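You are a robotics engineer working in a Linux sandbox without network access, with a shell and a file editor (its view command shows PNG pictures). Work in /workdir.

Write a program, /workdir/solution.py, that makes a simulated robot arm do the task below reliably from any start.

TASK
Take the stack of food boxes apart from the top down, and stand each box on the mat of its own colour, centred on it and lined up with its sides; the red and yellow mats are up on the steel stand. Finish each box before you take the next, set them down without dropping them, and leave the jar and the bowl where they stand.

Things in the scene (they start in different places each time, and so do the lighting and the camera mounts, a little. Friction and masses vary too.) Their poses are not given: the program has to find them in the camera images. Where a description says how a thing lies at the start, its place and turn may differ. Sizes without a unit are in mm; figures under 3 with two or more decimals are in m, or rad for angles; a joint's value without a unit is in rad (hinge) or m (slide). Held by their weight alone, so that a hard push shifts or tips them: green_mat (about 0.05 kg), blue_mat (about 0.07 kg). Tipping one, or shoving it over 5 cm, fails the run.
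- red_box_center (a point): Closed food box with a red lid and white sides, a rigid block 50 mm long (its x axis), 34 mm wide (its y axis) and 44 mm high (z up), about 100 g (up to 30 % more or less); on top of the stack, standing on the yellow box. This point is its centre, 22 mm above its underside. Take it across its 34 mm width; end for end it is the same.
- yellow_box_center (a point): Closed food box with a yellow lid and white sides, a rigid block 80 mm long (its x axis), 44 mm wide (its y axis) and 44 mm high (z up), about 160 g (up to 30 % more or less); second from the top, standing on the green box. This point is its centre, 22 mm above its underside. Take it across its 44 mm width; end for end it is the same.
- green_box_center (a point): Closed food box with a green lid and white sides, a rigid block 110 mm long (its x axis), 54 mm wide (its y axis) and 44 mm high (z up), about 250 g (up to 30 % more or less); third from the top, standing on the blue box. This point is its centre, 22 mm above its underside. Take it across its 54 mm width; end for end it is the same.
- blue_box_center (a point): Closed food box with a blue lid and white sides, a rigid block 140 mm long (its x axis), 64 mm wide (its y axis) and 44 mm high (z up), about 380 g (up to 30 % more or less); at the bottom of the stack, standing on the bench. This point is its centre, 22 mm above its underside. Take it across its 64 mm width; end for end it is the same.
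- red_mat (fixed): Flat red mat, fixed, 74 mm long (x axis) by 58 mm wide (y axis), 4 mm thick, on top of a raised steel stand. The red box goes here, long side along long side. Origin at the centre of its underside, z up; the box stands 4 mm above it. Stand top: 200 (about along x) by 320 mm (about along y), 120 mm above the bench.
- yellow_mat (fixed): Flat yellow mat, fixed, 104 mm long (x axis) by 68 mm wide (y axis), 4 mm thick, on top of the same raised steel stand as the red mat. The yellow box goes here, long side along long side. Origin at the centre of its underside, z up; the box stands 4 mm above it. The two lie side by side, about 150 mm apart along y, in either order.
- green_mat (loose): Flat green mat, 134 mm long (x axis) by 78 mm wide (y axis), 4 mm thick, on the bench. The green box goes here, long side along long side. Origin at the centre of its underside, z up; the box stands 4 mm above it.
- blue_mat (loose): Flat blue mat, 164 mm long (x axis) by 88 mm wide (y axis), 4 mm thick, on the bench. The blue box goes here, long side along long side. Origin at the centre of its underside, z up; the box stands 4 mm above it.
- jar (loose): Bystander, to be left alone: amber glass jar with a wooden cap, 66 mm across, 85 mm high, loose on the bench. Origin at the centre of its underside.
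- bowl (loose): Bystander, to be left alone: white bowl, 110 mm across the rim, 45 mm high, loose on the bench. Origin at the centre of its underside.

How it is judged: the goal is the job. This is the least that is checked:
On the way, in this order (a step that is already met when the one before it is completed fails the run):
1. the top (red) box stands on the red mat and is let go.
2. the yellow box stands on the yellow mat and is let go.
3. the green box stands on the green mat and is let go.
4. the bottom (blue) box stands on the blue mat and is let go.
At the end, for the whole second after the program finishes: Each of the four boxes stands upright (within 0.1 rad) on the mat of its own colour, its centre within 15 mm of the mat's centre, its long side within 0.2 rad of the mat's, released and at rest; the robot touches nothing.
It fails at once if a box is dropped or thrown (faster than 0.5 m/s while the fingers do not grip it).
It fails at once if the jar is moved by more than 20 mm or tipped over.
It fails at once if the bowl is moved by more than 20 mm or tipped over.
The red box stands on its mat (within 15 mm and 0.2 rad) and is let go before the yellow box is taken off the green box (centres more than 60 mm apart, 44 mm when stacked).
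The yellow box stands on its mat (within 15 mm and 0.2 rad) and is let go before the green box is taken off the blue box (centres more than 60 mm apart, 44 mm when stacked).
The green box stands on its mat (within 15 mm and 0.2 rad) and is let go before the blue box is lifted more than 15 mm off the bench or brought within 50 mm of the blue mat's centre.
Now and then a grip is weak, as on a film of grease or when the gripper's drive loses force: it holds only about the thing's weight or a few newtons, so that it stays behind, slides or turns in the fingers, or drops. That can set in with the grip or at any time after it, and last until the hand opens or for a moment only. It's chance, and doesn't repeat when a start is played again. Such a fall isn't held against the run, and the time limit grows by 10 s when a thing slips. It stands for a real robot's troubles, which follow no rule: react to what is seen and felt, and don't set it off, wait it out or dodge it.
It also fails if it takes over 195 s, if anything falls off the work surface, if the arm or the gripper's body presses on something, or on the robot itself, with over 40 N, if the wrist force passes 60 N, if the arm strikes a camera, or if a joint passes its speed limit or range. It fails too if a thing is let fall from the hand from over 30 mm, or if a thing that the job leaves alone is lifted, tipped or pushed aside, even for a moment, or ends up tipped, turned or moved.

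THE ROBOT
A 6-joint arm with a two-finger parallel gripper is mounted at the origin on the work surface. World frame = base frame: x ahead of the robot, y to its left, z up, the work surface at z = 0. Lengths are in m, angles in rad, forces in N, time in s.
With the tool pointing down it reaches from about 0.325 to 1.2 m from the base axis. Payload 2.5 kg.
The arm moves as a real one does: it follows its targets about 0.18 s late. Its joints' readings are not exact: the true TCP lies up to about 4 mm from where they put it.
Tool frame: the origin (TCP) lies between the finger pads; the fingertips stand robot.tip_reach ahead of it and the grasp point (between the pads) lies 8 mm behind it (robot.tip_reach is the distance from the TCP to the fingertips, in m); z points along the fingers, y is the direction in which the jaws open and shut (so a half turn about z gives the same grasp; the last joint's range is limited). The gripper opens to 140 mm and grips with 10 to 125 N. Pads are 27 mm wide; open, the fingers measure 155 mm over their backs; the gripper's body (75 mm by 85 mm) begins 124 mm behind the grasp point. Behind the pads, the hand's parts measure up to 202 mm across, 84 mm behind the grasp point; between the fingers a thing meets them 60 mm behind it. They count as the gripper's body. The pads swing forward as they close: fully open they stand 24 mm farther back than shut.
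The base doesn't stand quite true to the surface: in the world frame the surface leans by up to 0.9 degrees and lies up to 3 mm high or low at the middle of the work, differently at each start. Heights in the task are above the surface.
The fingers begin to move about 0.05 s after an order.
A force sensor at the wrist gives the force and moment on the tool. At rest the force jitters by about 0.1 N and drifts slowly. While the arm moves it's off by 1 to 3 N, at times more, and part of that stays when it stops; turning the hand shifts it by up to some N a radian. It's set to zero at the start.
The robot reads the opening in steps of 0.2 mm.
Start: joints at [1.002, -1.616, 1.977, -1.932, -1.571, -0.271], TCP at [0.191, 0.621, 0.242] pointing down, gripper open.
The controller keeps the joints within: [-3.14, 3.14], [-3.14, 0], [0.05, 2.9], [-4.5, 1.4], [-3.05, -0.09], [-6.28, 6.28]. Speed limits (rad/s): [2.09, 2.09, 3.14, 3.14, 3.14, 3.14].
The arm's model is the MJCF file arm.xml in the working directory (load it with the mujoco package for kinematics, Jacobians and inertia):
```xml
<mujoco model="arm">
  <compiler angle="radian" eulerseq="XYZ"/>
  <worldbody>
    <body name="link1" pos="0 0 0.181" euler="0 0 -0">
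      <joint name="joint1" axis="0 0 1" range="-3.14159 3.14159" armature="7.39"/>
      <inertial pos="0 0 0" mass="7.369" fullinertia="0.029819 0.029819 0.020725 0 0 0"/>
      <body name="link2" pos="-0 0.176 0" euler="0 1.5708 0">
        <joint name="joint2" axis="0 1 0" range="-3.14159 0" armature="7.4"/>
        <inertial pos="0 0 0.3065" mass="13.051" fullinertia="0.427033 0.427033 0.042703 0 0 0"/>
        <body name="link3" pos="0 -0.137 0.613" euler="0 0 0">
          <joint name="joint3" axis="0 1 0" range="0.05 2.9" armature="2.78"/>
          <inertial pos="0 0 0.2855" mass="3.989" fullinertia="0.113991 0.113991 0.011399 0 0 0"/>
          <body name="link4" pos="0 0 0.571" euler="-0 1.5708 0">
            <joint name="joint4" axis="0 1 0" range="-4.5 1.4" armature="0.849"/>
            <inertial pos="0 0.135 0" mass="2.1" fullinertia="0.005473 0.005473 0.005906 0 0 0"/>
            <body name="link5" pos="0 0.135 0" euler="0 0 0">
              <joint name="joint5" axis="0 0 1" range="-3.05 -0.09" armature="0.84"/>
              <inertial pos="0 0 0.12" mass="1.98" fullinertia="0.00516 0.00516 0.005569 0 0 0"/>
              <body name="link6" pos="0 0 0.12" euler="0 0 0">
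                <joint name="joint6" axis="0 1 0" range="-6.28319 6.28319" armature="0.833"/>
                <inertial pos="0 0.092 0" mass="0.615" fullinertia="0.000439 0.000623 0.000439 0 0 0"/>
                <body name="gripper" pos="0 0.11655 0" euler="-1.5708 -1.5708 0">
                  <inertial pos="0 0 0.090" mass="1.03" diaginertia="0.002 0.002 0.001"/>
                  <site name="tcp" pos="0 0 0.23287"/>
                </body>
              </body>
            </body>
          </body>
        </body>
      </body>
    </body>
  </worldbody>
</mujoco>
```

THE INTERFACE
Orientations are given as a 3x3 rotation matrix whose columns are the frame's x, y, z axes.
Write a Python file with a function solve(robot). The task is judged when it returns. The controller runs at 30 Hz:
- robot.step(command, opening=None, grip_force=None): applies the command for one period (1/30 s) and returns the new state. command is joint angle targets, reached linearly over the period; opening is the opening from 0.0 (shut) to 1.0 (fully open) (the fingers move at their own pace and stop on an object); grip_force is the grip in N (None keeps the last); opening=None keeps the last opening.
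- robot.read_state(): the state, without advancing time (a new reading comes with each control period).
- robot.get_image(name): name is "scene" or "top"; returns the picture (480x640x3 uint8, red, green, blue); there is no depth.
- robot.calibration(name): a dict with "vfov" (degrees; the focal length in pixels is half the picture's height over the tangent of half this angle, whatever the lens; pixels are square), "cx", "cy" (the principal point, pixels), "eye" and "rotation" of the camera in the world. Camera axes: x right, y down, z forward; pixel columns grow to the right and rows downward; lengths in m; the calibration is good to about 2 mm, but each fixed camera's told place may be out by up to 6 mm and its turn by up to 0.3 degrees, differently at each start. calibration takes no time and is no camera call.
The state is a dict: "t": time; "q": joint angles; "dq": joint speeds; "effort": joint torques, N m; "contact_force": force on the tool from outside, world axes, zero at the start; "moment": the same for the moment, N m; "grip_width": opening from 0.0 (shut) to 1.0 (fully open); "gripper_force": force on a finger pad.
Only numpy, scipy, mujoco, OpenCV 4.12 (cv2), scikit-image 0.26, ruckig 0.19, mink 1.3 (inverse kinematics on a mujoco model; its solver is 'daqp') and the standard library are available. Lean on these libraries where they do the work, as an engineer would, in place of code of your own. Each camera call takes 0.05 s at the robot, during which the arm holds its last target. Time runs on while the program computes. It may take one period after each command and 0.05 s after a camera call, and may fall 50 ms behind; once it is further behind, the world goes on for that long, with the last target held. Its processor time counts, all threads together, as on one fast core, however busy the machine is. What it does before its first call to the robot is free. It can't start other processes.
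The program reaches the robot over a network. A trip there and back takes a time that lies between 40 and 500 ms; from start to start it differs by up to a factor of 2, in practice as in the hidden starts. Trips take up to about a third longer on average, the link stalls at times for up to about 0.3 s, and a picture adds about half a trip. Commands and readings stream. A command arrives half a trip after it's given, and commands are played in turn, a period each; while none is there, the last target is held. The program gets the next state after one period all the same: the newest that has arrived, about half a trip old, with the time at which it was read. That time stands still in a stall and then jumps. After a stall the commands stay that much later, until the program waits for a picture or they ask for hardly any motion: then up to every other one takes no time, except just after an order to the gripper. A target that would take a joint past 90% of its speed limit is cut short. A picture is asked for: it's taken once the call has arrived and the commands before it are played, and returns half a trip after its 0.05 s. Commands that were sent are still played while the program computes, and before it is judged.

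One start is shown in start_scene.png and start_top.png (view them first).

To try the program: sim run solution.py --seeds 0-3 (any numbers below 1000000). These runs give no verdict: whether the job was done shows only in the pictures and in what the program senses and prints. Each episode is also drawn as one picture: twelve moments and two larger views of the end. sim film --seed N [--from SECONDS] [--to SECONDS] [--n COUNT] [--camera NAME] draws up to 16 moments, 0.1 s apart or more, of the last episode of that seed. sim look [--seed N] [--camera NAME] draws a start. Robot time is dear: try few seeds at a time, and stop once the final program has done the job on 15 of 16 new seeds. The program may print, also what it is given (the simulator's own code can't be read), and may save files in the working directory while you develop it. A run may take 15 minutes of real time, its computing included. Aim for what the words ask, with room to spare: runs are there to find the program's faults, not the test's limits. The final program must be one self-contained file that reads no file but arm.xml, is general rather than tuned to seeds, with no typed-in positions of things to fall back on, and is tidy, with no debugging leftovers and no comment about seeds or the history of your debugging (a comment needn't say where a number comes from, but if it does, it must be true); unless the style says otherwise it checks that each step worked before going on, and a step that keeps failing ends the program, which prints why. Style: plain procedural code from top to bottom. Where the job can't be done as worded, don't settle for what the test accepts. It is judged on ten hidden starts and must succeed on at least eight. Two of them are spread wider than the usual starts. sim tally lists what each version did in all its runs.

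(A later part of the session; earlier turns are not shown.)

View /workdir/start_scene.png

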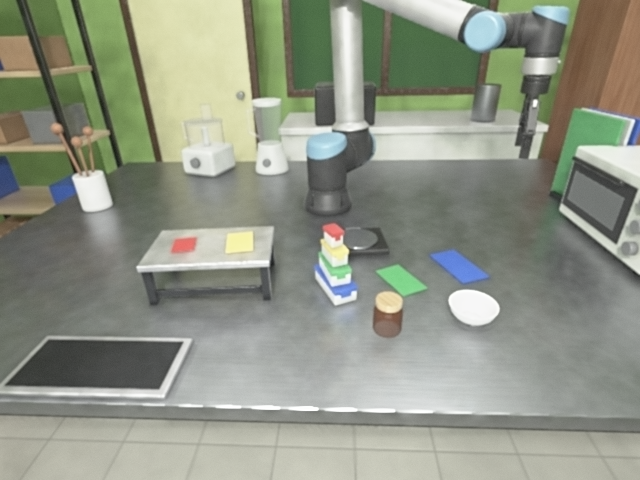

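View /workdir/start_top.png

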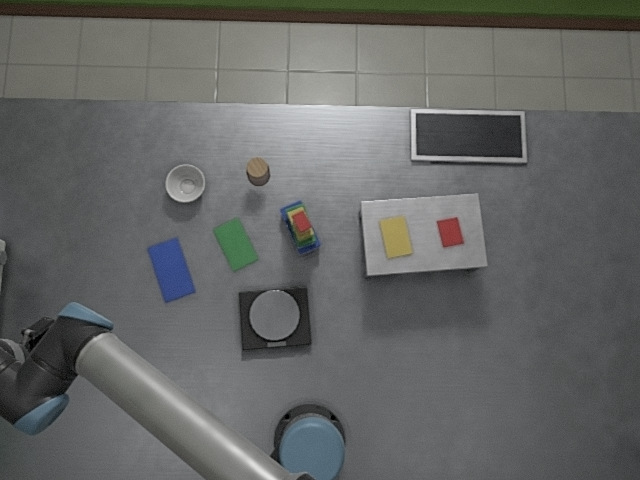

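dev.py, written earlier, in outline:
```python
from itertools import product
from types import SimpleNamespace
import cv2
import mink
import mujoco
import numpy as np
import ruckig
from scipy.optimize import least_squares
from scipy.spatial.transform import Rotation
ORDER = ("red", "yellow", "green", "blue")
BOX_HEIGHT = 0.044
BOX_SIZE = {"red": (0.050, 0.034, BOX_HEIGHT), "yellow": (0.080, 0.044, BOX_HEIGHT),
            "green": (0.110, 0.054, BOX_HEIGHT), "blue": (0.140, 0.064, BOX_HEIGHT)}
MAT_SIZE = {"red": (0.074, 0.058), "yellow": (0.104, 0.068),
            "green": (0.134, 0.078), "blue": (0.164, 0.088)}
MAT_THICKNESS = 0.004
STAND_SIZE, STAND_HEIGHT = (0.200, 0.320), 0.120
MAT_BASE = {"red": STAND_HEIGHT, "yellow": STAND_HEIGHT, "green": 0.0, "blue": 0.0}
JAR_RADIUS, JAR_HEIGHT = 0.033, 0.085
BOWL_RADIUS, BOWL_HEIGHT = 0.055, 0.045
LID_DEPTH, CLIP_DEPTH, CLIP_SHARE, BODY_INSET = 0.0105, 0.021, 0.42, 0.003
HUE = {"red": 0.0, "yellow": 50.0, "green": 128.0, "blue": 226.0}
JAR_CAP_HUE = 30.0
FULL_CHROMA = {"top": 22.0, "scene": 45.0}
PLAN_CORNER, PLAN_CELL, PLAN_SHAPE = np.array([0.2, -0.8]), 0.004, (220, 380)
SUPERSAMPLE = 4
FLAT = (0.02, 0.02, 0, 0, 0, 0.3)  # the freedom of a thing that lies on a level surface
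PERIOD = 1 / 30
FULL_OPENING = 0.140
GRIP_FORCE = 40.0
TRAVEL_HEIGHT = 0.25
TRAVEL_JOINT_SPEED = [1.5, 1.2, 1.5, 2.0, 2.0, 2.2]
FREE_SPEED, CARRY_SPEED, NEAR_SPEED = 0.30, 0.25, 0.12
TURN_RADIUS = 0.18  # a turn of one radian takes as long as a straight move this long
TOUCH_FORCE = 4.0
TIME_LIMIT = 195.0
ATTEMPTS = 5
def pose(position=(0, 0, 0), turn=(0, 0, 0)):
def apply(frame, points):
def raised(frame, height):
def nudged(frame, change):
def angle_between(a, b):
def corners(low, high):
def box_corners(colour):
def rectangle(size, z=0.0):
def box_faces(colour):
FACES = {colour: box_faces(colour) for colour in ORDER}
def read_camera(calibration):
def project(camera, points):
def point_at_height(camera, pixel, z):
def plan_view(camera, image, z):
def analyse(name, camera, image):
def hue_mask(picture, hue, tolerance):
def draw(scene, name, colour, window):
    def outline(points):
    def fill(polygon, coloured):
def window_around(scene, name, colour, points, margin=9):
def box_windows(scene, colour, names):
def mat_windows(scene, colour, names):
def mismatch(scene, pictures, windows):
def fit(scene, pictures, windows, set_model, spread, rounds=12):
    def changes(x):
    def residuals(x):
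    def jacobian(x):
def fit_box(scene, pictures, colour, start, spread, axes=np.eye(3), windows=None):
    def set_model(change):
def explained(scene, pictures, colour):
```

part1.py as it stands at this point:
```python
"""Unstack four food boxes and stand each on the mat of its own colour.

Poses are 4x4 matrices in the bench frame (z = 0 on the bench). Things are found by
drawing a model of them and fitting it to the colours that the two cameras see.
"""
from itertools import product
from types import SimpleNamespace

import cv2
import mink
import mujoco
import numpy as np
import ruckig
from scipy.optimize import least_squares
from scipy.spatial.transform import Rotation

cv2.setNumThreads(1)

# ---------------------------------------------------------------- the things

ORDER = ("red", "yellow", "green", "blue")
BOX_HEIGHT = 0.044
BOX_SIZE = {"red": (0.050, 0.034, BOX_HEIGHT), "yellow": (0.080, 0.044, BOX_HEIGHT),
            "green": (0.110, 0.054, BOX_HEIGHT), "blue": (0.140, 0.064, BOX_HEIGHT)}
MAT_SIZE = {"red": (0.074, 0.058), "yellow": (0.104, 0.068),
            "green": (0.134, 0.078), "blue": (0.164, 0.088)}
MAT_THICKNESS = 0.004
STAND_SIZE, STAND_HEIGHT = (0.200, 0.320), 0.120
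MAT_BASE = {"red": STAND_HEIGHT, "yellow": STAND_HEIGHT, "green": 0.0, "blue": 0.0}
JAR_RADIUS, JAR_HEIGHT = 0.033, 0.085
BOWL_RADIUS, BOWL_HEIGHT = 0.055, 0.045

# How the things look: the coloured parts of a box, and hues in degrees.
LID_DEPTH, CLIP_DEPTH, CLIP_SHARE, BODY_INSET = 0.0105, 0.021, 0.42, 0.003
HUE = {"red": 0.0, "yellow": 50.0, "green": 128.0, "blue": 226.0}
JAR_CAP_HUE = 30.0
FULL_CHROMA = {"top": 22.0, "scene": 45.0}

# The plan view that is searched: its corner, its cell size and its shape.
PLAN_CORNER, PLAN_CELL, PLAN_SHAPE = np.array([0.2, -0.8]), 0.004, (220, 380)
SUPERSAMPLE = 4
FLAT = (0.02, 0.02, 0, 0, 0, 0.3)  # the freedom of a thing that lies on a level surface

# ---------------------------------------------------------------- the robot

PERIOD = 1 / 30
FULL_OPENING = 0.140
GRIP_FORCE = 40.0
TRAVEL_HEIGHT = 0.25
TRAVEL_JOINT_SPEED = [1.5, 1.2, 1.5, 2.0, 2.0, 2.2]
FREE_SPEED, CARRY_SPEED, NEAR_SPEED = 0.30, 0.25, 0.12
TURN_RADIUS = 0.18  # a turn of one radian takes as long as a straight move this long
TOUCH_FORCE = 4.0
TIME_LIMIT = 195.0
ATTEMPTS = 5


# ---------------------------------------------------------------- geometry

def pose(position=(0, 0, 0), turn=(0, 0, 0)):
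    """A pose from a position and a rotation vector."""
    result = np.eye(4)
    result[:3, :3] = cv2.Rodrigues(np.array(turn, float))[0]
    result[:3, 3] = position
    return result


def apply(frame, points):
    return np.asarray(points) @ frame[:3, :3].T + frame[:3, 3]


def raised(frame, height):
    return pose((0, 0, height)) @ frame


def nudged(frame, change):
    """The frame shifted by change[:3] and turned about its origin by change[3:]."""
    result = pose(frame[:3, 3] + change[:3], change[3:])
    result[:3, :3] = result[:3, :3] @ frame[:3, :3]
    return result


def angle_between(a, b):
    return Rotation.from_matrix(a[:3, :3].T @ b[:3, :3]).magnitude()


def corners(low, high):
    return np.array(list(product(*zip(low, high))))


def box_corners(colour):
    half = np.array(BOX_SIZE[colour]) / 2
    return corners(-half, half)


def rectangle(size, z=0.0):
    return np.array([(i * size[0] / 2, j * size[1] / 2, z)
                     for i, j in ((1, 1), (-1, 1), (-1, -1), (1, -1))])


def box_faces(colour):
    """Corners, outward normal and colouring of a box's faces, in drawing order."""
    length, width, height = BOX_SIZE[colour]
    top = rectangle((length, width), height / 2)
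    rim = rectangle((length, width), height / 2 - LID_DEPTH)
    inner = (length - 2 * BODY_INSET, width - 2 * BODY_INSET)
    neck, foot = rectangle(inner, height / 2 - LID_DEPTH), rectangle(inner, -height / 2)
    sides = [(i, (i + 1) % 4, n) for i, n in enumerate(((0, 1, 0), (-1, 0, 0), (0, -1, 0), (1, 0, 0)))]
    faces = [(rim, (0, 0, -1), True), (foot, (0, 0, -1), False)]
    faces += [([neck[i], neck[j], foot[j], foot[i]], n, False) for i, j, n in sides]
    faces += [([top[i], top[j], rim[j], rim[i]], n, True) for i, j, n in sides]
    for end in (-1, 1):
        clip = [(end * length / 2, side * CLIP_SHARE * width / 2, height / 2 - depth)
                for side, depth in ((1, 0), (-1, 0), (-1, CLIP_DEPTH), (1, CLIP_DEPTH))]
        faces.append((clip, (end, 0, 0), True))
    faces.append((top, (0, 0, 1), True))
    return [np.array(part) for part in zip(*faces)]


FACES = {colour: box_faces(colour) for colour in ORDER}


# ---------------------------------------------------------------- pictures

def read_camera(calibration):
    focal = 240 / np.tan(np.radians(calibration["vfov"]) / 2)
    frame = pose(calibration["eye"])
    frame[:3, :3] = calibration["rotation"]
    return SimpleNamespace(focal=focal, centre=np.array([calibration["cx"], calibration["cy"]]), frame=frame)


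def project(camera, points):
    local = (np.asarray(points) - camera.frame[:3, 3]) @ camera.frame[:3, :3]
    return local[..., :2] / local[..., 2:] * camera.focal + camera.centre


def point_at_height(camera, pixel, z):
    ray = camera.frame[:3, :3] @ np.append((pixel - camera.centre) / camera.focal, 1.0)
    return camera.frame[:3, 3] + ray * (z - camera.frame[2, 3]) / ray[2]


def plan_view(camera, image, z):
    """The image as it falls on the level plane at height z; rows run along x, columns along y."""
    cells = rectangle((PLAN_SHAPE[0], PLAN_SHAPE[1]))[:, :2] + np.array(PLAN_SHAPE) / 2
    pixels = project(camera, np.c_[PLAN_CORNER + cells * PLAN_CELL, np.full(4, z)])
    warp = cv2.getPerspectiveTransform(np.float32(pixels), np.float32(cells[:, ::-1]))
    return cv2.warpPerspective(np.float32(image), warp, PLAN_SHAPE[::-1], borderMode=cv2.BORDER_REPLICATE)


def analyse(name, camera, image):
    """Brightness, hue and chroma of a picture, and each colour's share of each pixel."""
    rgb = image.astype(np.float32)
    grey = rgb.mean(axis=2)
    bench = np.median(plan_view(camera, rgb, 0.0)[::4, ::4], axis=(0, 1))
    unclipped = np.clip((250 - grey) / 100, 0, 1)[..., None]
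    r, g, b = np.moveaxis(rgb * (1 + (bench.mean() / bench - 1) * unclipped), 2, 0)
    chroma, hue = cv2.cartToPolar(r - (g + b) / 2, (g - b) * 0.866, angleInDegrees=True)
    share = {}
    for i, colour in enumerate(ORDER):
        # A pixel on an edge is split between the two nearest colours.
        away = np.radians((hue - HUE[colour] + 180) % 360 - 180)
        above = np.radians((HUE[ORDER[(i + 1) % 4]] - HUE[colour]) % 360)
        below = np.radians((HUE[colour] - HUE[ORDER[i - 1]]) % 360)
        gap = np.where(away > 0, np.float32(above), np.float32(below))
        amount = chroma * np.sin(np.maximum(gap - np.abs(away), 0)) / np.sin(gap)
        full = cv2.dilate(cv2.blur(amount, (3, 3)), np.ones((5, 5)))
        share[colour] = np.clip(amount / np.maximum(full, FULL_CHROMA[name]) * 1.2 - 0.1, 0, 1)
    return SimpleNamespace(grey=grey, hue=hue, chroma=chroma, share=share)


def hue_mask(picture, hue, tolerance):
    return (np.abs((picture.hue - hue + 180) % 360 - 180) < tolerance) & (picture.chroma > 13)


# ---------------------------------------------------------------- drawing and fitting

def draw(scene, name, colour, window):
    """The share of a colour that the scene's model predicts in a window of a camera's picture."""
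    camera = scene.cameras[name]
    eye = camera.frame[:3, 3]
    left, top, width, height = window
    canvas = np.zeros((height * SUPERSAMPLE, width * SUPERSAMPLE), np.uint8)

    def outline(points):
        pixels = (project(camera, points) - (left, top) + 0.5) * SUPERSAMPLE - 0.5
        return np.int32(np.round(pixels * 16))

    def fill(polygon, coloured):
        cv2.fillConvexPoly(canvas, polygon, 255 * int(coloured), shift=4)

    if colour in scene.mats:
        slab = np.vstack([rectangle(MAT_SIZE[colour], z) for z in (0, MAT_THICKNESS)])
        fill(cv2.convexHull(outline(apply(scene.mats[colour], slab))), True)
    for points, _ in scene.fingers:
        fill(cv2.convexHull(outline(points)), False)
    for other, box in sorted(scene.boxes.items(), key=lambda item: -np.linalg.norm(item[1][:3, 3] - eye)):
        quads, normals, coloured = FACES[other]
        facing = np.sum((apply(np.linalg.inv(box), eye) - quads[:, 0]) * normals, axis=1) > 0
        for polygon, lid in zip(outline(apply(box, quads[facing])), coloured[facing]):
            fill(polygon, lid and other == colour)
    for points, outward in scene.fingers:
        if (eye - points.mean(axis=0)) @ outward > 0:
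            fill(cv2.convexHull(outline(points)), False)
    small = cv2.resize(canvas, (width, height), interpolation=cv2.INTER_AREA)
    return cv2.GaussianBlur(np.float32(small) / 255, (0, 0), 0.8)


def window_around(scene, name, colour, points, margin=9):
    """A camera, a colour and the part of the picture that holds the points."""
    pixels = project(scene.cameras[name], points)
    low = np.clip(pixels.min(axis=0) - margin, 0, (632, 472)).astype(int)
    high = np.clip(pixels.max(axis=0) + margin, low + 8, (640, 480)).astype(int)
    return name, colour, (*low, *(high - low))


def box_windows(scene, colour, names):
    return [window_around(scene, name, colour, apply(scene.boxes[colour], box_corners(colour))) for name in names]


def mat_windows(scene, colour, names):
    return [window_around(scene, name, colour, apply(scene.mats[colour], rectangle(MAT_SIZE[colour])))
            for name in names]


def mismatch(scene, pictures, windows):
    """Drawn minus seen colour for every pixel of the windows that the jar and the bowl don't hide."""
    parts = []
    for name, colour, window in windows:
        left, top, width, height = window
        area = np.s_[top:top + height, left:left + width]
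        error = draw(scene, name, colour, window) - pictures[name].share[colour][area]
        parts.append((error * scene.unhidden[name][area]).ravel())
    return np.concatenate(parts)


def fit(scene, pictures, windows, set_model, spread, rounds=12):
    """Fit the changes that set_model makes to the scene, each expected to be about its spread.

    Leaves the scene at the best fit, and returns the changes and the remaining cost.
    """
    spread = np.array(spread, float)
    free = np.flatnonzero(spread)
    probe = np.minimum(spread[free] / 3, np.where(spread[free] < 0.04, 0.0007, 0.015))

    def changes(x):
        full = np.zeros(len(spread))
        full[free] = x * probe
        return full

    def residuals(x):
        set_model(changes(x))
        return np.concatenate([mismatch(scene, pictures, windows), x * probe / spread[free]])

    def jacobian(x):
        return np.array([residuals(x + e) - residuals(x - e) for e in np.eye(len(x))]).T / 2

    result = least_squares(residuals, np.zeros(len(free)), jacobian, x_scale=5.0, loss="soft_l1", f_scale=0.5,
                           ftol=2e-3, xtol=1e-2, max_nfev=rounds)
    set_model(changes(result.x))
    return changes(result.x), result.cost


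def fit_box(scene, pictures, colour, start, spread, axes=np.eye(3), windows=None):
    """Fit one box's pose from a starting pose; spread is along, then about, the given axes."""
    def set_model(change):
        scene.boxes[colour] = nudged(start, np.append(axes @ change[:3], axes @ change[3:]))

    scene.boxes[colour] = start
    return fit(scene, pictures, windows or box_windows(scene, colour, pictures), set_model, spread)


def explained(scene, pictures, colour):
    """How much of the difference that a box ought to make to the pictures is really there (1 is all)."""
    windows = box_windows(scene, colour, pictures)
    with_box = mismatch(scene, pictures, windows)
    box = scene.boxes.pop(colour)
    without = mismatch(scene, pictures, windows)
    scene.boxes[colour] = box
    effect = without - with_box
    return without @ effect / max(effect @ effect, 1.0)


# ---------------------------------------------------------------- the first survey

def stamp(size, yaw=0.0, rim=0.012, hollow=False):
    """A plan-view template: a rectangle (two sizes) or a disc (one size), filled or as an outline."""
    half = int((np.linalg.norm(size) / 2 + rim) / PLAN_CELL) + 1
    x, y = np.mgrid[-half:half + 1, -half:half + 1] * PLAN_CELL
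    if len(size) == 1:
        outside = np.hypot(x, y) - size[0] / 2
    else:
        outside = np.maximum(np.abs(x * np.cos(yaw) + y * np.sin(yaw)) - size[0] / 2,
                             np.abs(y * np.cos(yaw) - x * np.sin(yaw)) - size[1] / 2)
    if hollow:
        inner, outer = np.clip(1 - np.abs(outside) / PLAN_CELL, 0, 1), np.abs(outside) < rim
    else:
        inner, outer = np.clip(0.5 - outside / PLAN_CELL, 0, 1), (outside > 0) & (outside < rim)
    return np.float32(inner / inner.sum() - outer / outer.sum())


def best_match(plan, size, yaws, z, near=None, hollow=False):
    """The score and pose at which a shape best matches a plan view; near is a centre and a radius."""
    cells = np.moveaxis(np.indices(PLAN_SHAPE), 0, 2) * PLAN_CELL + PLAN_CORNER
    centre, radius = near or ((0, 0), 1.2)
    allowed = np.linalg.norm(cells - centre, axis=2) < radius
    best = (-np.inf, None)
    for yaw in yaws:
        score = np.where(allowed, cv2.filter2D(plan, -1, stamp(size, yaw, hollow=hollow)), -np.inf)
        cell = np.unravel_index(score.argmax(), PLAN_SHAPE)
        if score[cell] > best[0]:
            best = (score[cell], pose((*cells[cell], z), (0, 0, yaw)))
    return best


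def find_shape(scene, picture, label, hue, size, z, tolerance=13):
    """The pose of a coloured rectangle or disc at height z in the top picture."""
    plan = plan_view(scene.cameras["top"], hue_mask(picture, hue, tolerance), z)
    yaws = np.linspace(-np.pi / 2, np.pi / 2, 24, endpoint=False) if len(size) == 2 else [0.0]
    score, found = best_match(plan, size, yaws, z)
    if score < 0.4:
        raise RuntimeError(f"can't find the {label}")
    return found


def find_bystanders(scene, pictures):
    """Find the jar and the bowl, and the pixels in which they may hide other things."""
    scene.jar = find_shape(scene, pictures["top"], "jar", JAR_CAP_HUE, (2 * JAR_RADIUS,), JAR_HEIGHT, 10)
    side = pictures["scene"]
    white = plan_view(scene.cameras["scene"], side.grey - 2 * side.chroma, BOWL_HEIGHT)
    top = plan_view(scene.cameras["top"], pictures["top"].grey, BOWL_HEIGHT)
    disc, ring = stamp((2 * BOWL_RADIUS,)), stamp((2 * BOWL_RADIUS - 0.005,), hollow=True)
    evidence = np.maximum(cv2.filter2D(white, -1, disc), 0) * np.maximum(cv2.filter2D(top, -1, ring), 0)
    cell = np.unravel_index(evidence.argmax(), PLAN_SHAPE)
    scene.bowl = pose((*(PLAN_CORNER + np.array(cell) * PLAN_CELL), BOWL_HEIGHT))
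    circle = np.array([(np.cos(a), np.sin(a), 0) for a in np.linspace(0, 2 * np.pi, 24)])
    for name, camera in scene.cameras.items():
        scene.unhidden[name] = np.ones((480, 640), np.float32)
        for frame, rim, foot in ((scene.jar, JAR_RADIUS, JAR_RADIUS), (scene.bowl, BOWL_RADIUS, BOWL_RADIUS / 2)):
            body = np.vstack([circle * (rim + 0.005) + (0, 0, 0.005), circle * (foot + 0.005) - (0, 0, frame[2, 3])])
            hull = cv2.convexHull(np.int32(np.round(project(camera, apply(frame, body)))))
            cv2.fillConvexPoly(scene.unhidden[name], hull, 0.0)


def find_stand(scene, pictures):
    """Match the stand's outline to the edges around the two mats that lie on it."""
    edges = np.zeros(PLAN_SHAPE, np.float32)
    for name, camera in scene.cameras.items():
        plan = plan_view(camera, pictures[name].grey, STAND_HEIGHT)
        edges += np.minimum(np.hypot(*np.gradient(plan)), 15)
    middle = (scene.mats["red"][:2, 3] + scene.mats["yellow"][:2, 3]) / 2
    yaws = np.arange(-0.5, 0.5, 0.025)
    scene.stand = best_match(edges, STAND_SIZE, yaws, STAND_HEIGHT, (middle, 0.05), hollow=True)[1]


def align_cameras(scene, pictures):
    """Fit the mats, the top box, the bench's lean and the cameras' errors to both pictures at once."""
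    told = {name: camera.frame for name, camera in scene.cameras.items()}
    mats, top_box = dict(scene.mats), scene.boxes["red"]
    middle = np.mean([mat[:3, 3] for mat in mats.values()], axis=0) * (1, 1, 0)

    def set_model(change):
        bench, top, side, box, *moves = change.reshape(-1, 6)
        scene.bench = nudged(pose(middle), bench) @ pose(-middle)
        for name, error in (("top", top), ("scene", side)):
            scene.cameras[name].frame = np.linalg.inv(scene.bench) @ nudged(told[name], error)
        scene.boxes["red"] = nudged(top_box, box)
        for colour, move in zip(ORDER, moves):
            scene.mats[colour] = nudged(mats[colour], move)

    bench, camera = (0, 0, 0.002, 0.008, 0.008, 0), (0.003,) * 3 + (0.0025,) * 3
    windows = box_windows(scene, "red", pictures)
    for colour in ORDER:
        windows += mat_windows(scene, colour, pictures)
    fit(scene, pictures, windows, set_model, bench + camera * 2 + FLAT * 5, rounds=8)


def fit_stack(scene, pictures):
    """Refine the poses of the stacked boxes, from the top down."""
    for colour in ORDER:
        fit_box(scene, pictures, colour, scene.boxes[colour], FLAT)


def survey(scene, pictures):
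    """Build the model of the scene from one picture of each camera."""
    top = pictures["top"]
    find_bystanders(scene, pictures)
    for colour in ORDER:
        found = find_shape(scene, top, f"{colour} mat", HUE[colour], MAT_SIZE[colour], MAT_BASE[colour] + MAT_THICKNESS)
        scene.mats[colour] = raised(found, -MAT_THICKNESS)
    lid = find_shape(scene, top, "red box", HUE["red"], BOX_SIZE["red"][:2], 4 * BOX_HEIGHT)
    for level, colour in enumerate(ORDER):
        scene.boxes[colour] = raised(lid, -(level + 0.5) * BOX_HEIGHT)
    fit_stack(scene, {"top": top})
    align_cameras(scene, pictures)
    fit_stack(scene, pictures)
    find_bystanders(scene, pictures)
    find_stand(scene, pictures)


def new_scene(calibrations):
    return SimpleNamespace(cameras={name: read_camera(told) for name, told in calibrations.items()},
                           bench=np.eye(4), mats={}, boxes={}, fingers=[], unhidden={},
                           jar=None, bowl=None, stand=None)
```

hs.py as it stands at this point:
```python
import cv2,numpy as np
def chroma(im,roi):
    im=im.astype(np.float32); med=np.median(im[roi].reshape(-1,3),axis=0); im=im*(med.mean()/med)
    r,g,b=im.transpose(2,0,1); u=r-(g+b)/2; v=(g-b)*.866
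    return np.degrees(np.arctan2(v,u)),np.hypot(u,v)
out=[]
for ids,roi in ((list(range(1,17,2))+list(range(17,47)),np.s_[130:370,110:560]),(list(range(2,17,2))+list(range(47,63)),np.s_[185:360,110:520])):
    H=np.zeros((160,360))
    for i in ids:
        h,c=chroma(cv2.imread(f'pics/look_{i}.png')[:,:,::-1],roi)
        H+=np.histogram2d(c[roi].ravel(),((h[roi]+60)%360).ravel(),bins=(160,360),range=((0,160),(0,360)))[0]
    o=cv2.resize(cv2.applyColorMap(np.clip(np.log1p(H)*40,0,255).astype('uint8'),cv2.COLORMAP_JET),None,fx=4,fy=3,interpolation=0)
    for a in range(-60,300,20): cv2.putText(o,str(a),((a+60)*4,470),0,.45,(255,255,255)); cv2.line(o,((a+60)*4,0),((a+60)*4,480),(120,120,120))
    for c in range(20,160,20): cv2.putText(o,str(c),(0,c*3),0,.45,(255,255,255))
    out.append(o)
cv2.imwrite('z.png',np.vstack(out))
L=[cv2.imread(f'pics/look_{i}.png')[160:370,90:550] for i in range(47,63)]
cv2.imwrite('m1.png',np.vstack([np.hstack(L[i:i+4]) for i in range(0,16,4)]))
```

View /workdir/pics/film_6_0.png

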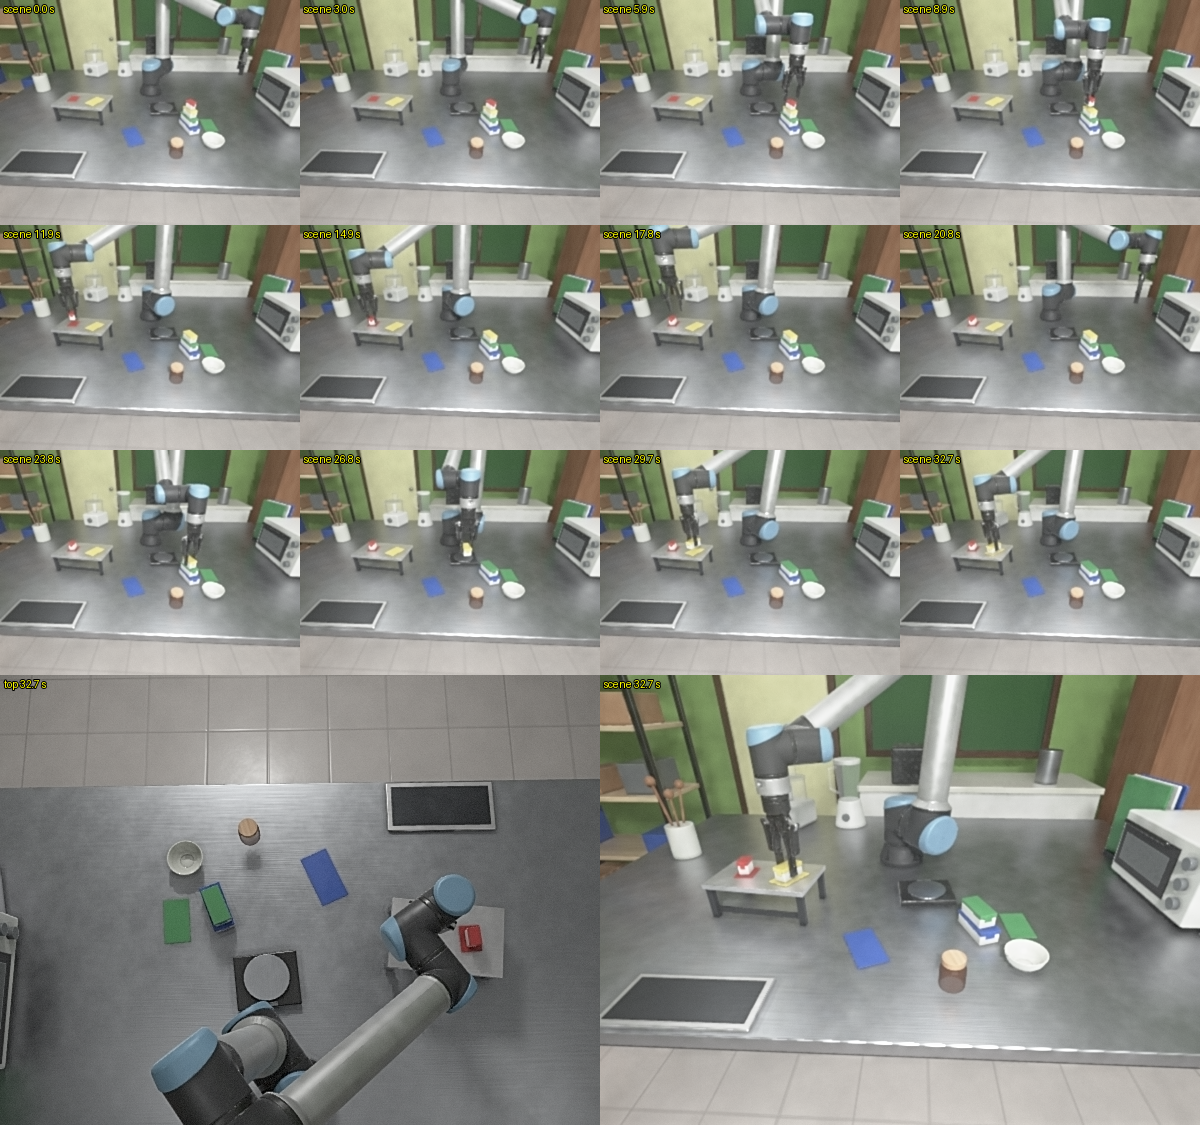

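```bash
cd /workdir; cat > ih.py <<'E'
import pickle,sys,glob,importlib
S=importlib.import_module('dev'); from dev import *
np.set_printoptions(precision=3,suppress=True,linewidth=150)
def load(f):
    L=pickle.load(open(f,'rb')); out=[]
    for i,sn in enumerate(L['snaps']):
        if i==0: continue
        sc=SimpleNamespace(**sn['scene']); sc.unhidden={}
        if i==1:
            import copy
            t=copy.deepcopy(sc); find_bystanders(t,{n:analyse(n,sc.cameras[n],im) for n,_,im in L['pics'][:2]}); un=t.unhidden
        sc.unhidden=un
        ims={n:im for n,_,im in L['pics'][sn['n']:sn['n']+len(sn['names'])]}
        out.append((sn,sc,ims))
    return out
def tile(sc,ims,pics,c,name='scene',k=30):
    u,v=project(sc.cameras[name],sc.boxes[c][:3,3]).astype(int); w=(u-k,v-k,2*k,2*k); a=np.s_[v-k:v+k,u-k:u+k]
    d=draw(sc,name,c,w); s=pics[name].share[c][a]
    return cv2.resize(np.vstack([ims[name][a][:,:,::-1],np.uint8(255*np.dstack([d,s,d]))]),(240,480),interpolation=cv2.INTER_CUBIC)
if __name__=='__main__':
  T=[]
  for f in sys.argv[1:]:
    for sn,sc,ims in load(f):
        if sn['who']!='see_held_box': continue
        pics={n:analyse(n,sc.cameras[n],im) for n,im in ims.items()}
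        S.hold=lambda *a:None; S.look=lambda *a:pics; S.tool_pose=lambda a:sn['tool']
        ex=S.explained; keep={}
        def e(scene,p,c): keep['f']=scene.fingers; keep['e']=ex(scene,p,c); return keep['e']
        S.explained=e
        l=sn['loc']; r=S.see_held_box(SimpleNamespace(held_width=sn['held']),sc,l['colour'],l['in_hand'],l['standing_at']); S.explained=ex
        sc.fingers=keep['f']; b=sc.boxes[l['colour']]; x=sn['tool']@l['in_hand']
        print(l['colour'],round(sn['t'],1),l['standing_at'],(b-x)[:3,3]*1000,round(angle_between(b,x),3),round(keep['e'],2))
        T.append(tile(sc,ims,pics,l['colour']))
  while len(T)%8: T.append(T[0]*0)
  cv2.imwrite('z.png',np.vstack([np.hstack(T[i:i+8]) for i in range(0,min(len(T),32),8)]))
E
python3 ih.py data/r_16326981675486.pkl data/r_16326909912305.pkl
```

View /workdir/z.png

```text
red 7.9 None [ 0.726 -1.901 -0.022] 0.093 0.93
red 12.0 None [0.08  0.301 0.499] 0.043 0.92
red 15.6 0.146 [-1.434 -1.202  0.   ] 0.0 0.85
yellow 24.6 None [ 0.587 -1.848 -2.093] 0.028 0.97
yellow 28.4 None [0.577 0.974 1.169] 0.012 1.02
yellow 32.3 0.146 [-4.397 -2.11  -0.   ] 0.0 0.88
red 7.9 None [0.807 1.467 2.78 ] 0.216 0.91
```

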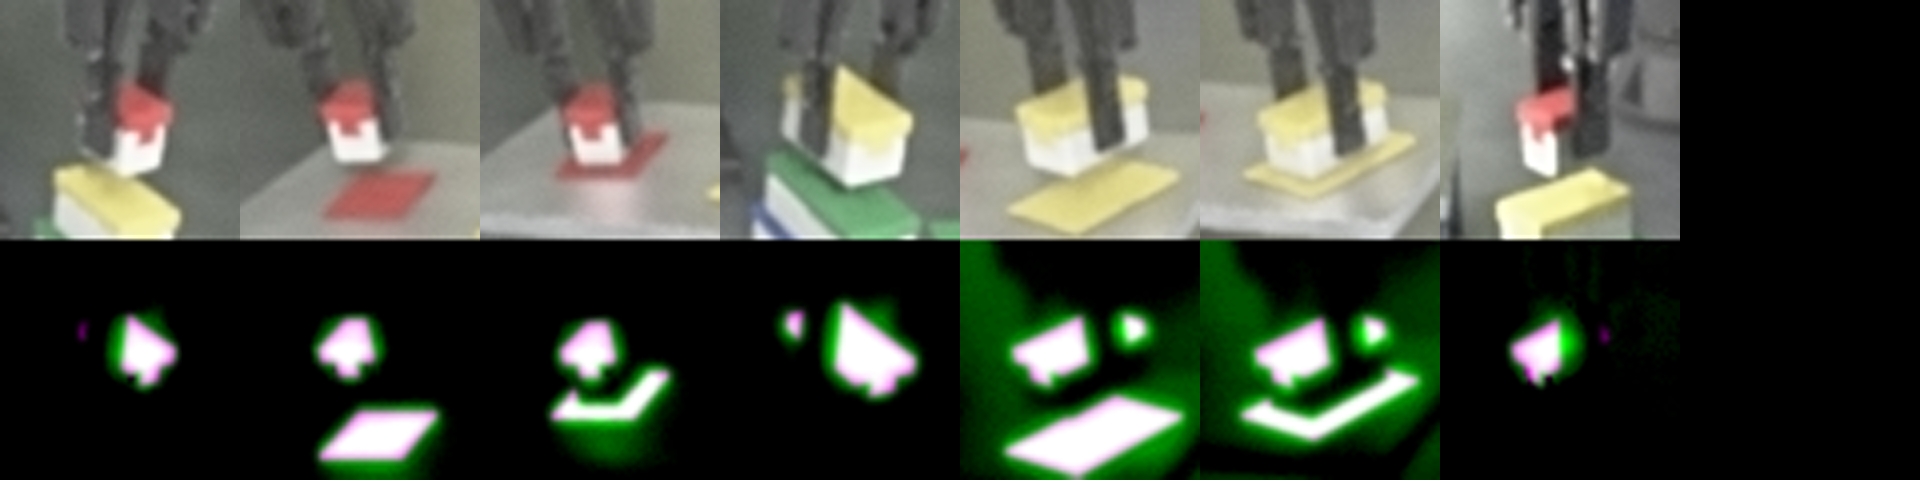

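```bash
cd /workdir; cat > tune.py <<'E'
import pickle,glob,re,types
import numpy as np
from itertools import product
src=open('part1.py').read()
D=[pickle.load(open(f,'rb')) for f in sorted(glob.glob('data/p_*'))]
def mod(s):
    m=types.ModuleType('m'); exec(s,m.__dict__); return m
M=mod(src); S=[]
for d in D:
    sc=M.new_scene({n:d['c'+n] for n in('top','scene')}); M.survey(sc,{n:M.analyse(n,sc.cameras[n],d[n][0]) for n in sc.cameras}); S.append(sc)
for k,(g,o),bg,sig in product((5,9),((1.2,.1),(1.3,.2),(1.5,.3)),(0,31,45),(.8,1.1)):
    s=src.replace('np.ones((5, 5))',f'np.ones(({k},{k}))').replace('* 1.2 - 0.1',f'* {g} - {o}').replace('(0, 0), 0.8)',f'(0,0),{sig})')
    if bg: s=s.replace("        full = cv2.dilate",f"        amount = amount - cv2.morphologyEx(cv2.blur(amount,(3,3)), cv2.MORPH_OPEN, np.ones(({bg},{bg})))\n        full = cv2.dilate")
    m=mod(s); r=[]
    for n in('top','scene'):
        e=[[],[]]
        for sc,d in zip(S,D):
            p={n:m.analyse(n,sc.cameras[n],d[n][0])}
            for c in m.ORDER: e[0].append(m.mismatch(sc,p,m.mat_windows(sc,c,[n]))); e[1].append(m.mismatch(sc,p,m.box_windows(sc,c,[n])))
        for x in e: x=np.concatenate(x); r+=[(x@x)/16,x.sum()/16]
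    print(k,g,o,bg,sig,np.round(r,1))
E
OMP_NUM_THREADS=1 python3 tune.py
cat > room.py <<'E'
import pickle,glob
from dev import *
d=pickle.load(open(sorted(glob.glob('data/p_*'))[3],'rb'))
for seed,i in enumerate(list(range(1,17,2))+list(range(17,47))):
    sc=new_scene({'top':d['ctop']}); p=analyse('top',sc.cameras['top'],cv2.imread(f'pics/look_{i}.png')[:,:,::-1])
    sc.jar=find_shape(sc,p,'jar',30,(.066,),.085,10)
    pl=plan_view(sc.cameras['top'],p.grey,.045); sc.bowl=best_match(pl,(.105,),[0],.045,((.75,.33),.2),True)[1]
    for c in ORDER: sc.mats[c]=raised(find_shape(sc,p,c,HUE[c],MAT_SIZE[c],MAT_BASE[c]+.004),-.004)
    lid=find_shape(sc,p,'lid',0,(.05,.034),.176); find_stand(sc,{'top':p})
    r=[]
    for l,c in enumerate(ORDER):
      for b,m in((raised(lid,-(l+.5)*.044),.028),(seat(sc,c),.016)):
        pts=apply(b@pose(turn=(np.pi,0,0)),hand_points(BOX_SIZE[c][1]+m))
        if l>1: r.append([int(1000*clearance([q],pts)) for q in obstacles(sc,c)])
    print(seed,np.round(lid[:2,3],2),r, '<<<' if np.min(r)<20 else '')
E
python3 room.py
```

```text
5 1.2 0.1 0 0.8 [  15.6  -26.    22.9  -38.    51.1 -133.4   19.2  -45.9]
5 1.2 0.1 0 1.1 [   8.1  -26.    18.   -38.    43.7 -133.6   14.2  -45.9]
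5 1.2 0.1 31 0.8 [ 13.1   2.2  22.2 -31.9  26.2 -58.7  18.  -37.1]
5 1.2 0.1 31 1.1 [  6.3   2.2  17.4 -31.9  19.6 -58.8  13.2 -37.2]
5 1.2 0.1 45 0.8 [  14.2  -13.9   22.4  -33.3   41.9 -104.8   18.6  -41.9]
5 1.2 0.1 45 1.1 [   6.9  -13.9   17.5  -33.3   34.7 -105.    13.7  -41.9]
5 1.3 0.2 0 0.8 [ 12.   19.2  19.9  -4.8  36.8 -78.3  15.1  -7.7]
5 1.3 0.2 0 1.1 [  5.6  19.2  15.7  -4.9  30.1 -78.5  10.9  -7.8]
5 1.3 0.2 31 0.8 [ 12.2  37.7  19.6  -2.1  19.6 -17.2  14.7  -3.1]
5 1.3 0.2 31 1.1 [  6.4  37.7  15.5  -2.1  13.8 -17.4  10.6  -3.2]
5 1.3 0.2 45 0.8 [ 11.6  24.2  19.7  -3.   30.6 -55.   14.9  -6. ]
5 1.3 0.2 45 1.1 [  5.3  24.2  15.6  -3.   24.1 -55.2  10.7  -6.1]
5 1.5 0.3 0 0.8 [  7.7  16.2  19.7  -4.7  32.1 -73.5  13.9  -7. ]
5 1.5 0.3 0 1.1 [  3.3  16.2  16.9  -4.7  26.8 -73.7  10.9  -7. ]
5 1.5 0.3 31 0.8 [  8.5  33.2  19.5  -2.2  16.2 -17.8  13.6  -2.8]
5 1.5 0.3 31 1.1 [  4.7  33.2  16.7  -2.2  11.7 -17.9  10.7  -2.9]
5 1.5 0.3 45 0.8 [  7.5  20.2  19.5  -3.   26.6 -51.7  13.7  -5.4]
5 1.5 0.3 45 1.1 [  3.3  20.2  16.7  -3.   21.5 -51.9  10.7  -5.5]
9 1.2 0.1 0 0.8 [ 13.1  37.   20.   -6.9  38.2 -77.4  15.8 -16.8]
9 1.2 0.1 0 1.1 [  6.9  37.   15.1  -6.9  31.7 -77.6  11.2 -16.9]
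9 1.2 0.1 31 0.8 [ 14.4  55.5  19.7  -1.9  21.5 -12.9  15.1  -9.2]
9 1.2 0.1 31 1.1 [  8.6  55.5  14.9  -1.9  15.5 -13.1  10.6  -9.2]
9 1.2 0.1 45 0.8 [ 12.9  44.8  19.7  -2.9  31.7 -52.3  15.5 -13.2]
9 1.2 0.1 45 1.1 [  6.8  44.8  14.9  -2.9  25.3 -52.5  10.9 -13.3]
9 1.3 0.2 0 0.8 [ 16.7  75.6  20.1  24.9  29.4 -21.2  14.7  20.7]
9 1.3 0.2 0 1.1 [ 11.4  75.6  15.9  24.8  23.6 -21.4  10.7  20.7]
9 1.3 0.2 31 0.8 [19.7 87.2 20.1 26.8 19.9 28.8 14.7 24.2]
9 1.3 0.2 31 1.1 [14.6 87.2 15.9 26.8 14.6 28.6 10.8 24.2]
9 1.3 0.2 45 0.8 [17.  78.1 20.1 26.2 25.7 -1.6 14.6 22. ]
9 1.3 0.2 45 1.1 [11.8 78.1 15.9 26.2 20.1 -1.8 10.7 22. ]
9 1.5 0.3 0 0.8 [ 14.4  71.4  20.3  24.8  24.6 -13.6  13.6  21.9]
9 1.5 0.3 0 1.1 [ 10.9  71.4  17.3  24.8  20.2 -13.8  10.8  21.9]
9 1.5 0.3 31 0.8 [17.9 82.6 20.4 26.6 17.2 29.4 13.8 24.9]
9 1.5 0.3 31 1.1 [14.4 82.6 17.4 26.6 13.2 29.2 11.  24.8]
9 1.5 0.3 45 0.8 [14.8 73.7 20.3 26.1 21.9  3.9 13.6 23.1]
9 1.5 0.3 45 1.1 [11.4 73.7 17.4 26.1 17.7  3.7 10.8 23. ]
0 [0.54 0.25] [[432, 172, 132], [562, 249, 117], [424, 153, 133], [142, 175, 309]] 
1 [ 0.5  -0.08] [[31, 243, 367], [390, 113, 48], [14, 229, 351], [542, 301, 102]] <<<
2 [0.53 0.4 ] [[545, 304, 104], [378, 138, 117], [538, 291, 102], [164, 143, 242]] 
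3 [0.51 0.26] [[459, 221, 164], [234, 86, 222], [451, 205, 151], [407, 76, 79]] 
4 [0.58 0.29] [[362, 199, 22], [443, 320, 193], [352, 187, 11], [37, 108, 281]] <<<
5 [0.67 0.01] [[185, 101, 251], [652, 360, 148], [171, 95, 233], [503, 207, 71]] 
6 [0.54 0.28] [[401, 234, 101], [273, 63, 150], [394, 219, 99], [37, 290, 385]] 
7 [0.41 0.29] [[323, 348, 212], [271, 94, 23], [315, 336, 199], [83, 208, 212]] 
8 [0.42 0.3 ] [[448, 293, 233], [97, 228, 339], [439, 278, 234], [565, 339, 220]] 
9 [0.62 0.16] [[363, 21, 139], [441, 315, 294], [355, 5, 139], [142, 185, 345]] <<<
10 [0.56 0.44] [[478, 279, 240], [149, 181, 243], [471, 263, 231], [366, 109, 98]] 
11 [0.58 0.01] [[114, 155, 236], [264, 138, 137], [98, 148, 220], [422, 298, 167]] 
12 [0.52 0.29] [[455, 194, 82], [176, 165, 368], [449, 175, 73], [591, 344, 172]] 
13 [0.62 0.11] [[176, 101, 148], [72, 88, 231], [162, 102, 139], [488, 251, 101]] 
14 [0.56 0.39] [[375, 266, 98], [87, 157, 289], [365, 252, 98], [216, 151, 113]] 
15 [0.54 0.26] [[248, 292, 101], [364, 437, 254], [240, 279, 100], [109, 137, 94]] 
16 [0.52 0.4 ] [[431, 299, 103], [219, 62, 61], [422, 286, 103], [47, 115, 204]] 
17 [0.52 0.27] [[418, 187, 102], [219, 102, 199], [411, 167, 94], [26, 173, 378]] 
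18 [0.41 0.41] [[401, 328, 225], [273, 145, 94], [391, 315, 209], [69, 149, 171]] 
19 [0.57 0.04] [[99, 138, 304], [376, 326, 204], [81, 119, 293], [265, 66, 78]] 
20 [ 0.49 -0.05] [[118, 280, 372], [589, 273, 128], [106, 266, 355], [420, 145, 131]] 
21 [0.39 0.37] [[422, 303, 184], [106, 150, 246], [414, 289, 184], [277, 154, 132]] 
22 [0.61 0.01] [[78, 106, 239], [223, 113, 165], [61, 103, 225], [455, 356, 288]] 
23 [0.52 0.25] [[431, 200, 132], [571, 380, 256], [425, 184, 120], [160, 161, 255]] 
24 [ 0.58 -0.  ] [[94, 144, 265], [444, 263, 152], [81, 128, 245], [290, 149, 112]] 
25 [0.48 0.34] [[391, 215, 137], [168, 34, 191], [381, 197, 135], [298, 90, 80]] 
26 [0.63 0.  ] [[37, 70, 268], [317, 179, 82], [18, 53, 257], [106, 110, 186]] <<<
27 [0.48 0.38] [[541, 289, 159], [380, 58, 79], [533, 274, 158], [160, 104, 332]] 
28 [0.64 0.29] [[412, 92, 105], [237, 122, 261], [403, 76, 99], [362, 322, 344]] 
29 [ 0.48 -0.13] [[51, 238, 453], [519, 300, 231], [34, 220, 438], [373, 100, 173]] 
30 [0.53 0.2 ] [[199, 162, 144], [26, 132, 233], [186, 144, 143], [380, 406, 292]] 
31 [0.54 0.2 ] [[232, 113, 110], [407, 218, 54], [220, 94, 110], [85, 95, 175]] 
32 [0.58 0.18] [[339, 85, 150], [471, 172, 164], [329, 69, 136], [156, 188, 344]] 
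33 [0.45 0.38] [[453, 319, 170], [258, 145, 146], [445, 305, 164], [96, 182, 270]] 
34 [0.43 0.3 ] [[465, 232, 229], [482, 51, 60], [457, 215, 211], [125, 208, 369]] 
35 [ 0.66 -0.02] [[200, 111, 276], [465, 355, 310], [188, 108, 261], [400, 130, 122]] 
36 [0.49 0.46] [[515, 329, 171], [3, 247, 465], [508, 317, 162], [364, 113, 141]] <<<
37 [0.57 0.1 ] [[104, 62, 118], [264, 204, 145], [85, 48, 107], [94, 74, 228]]
```

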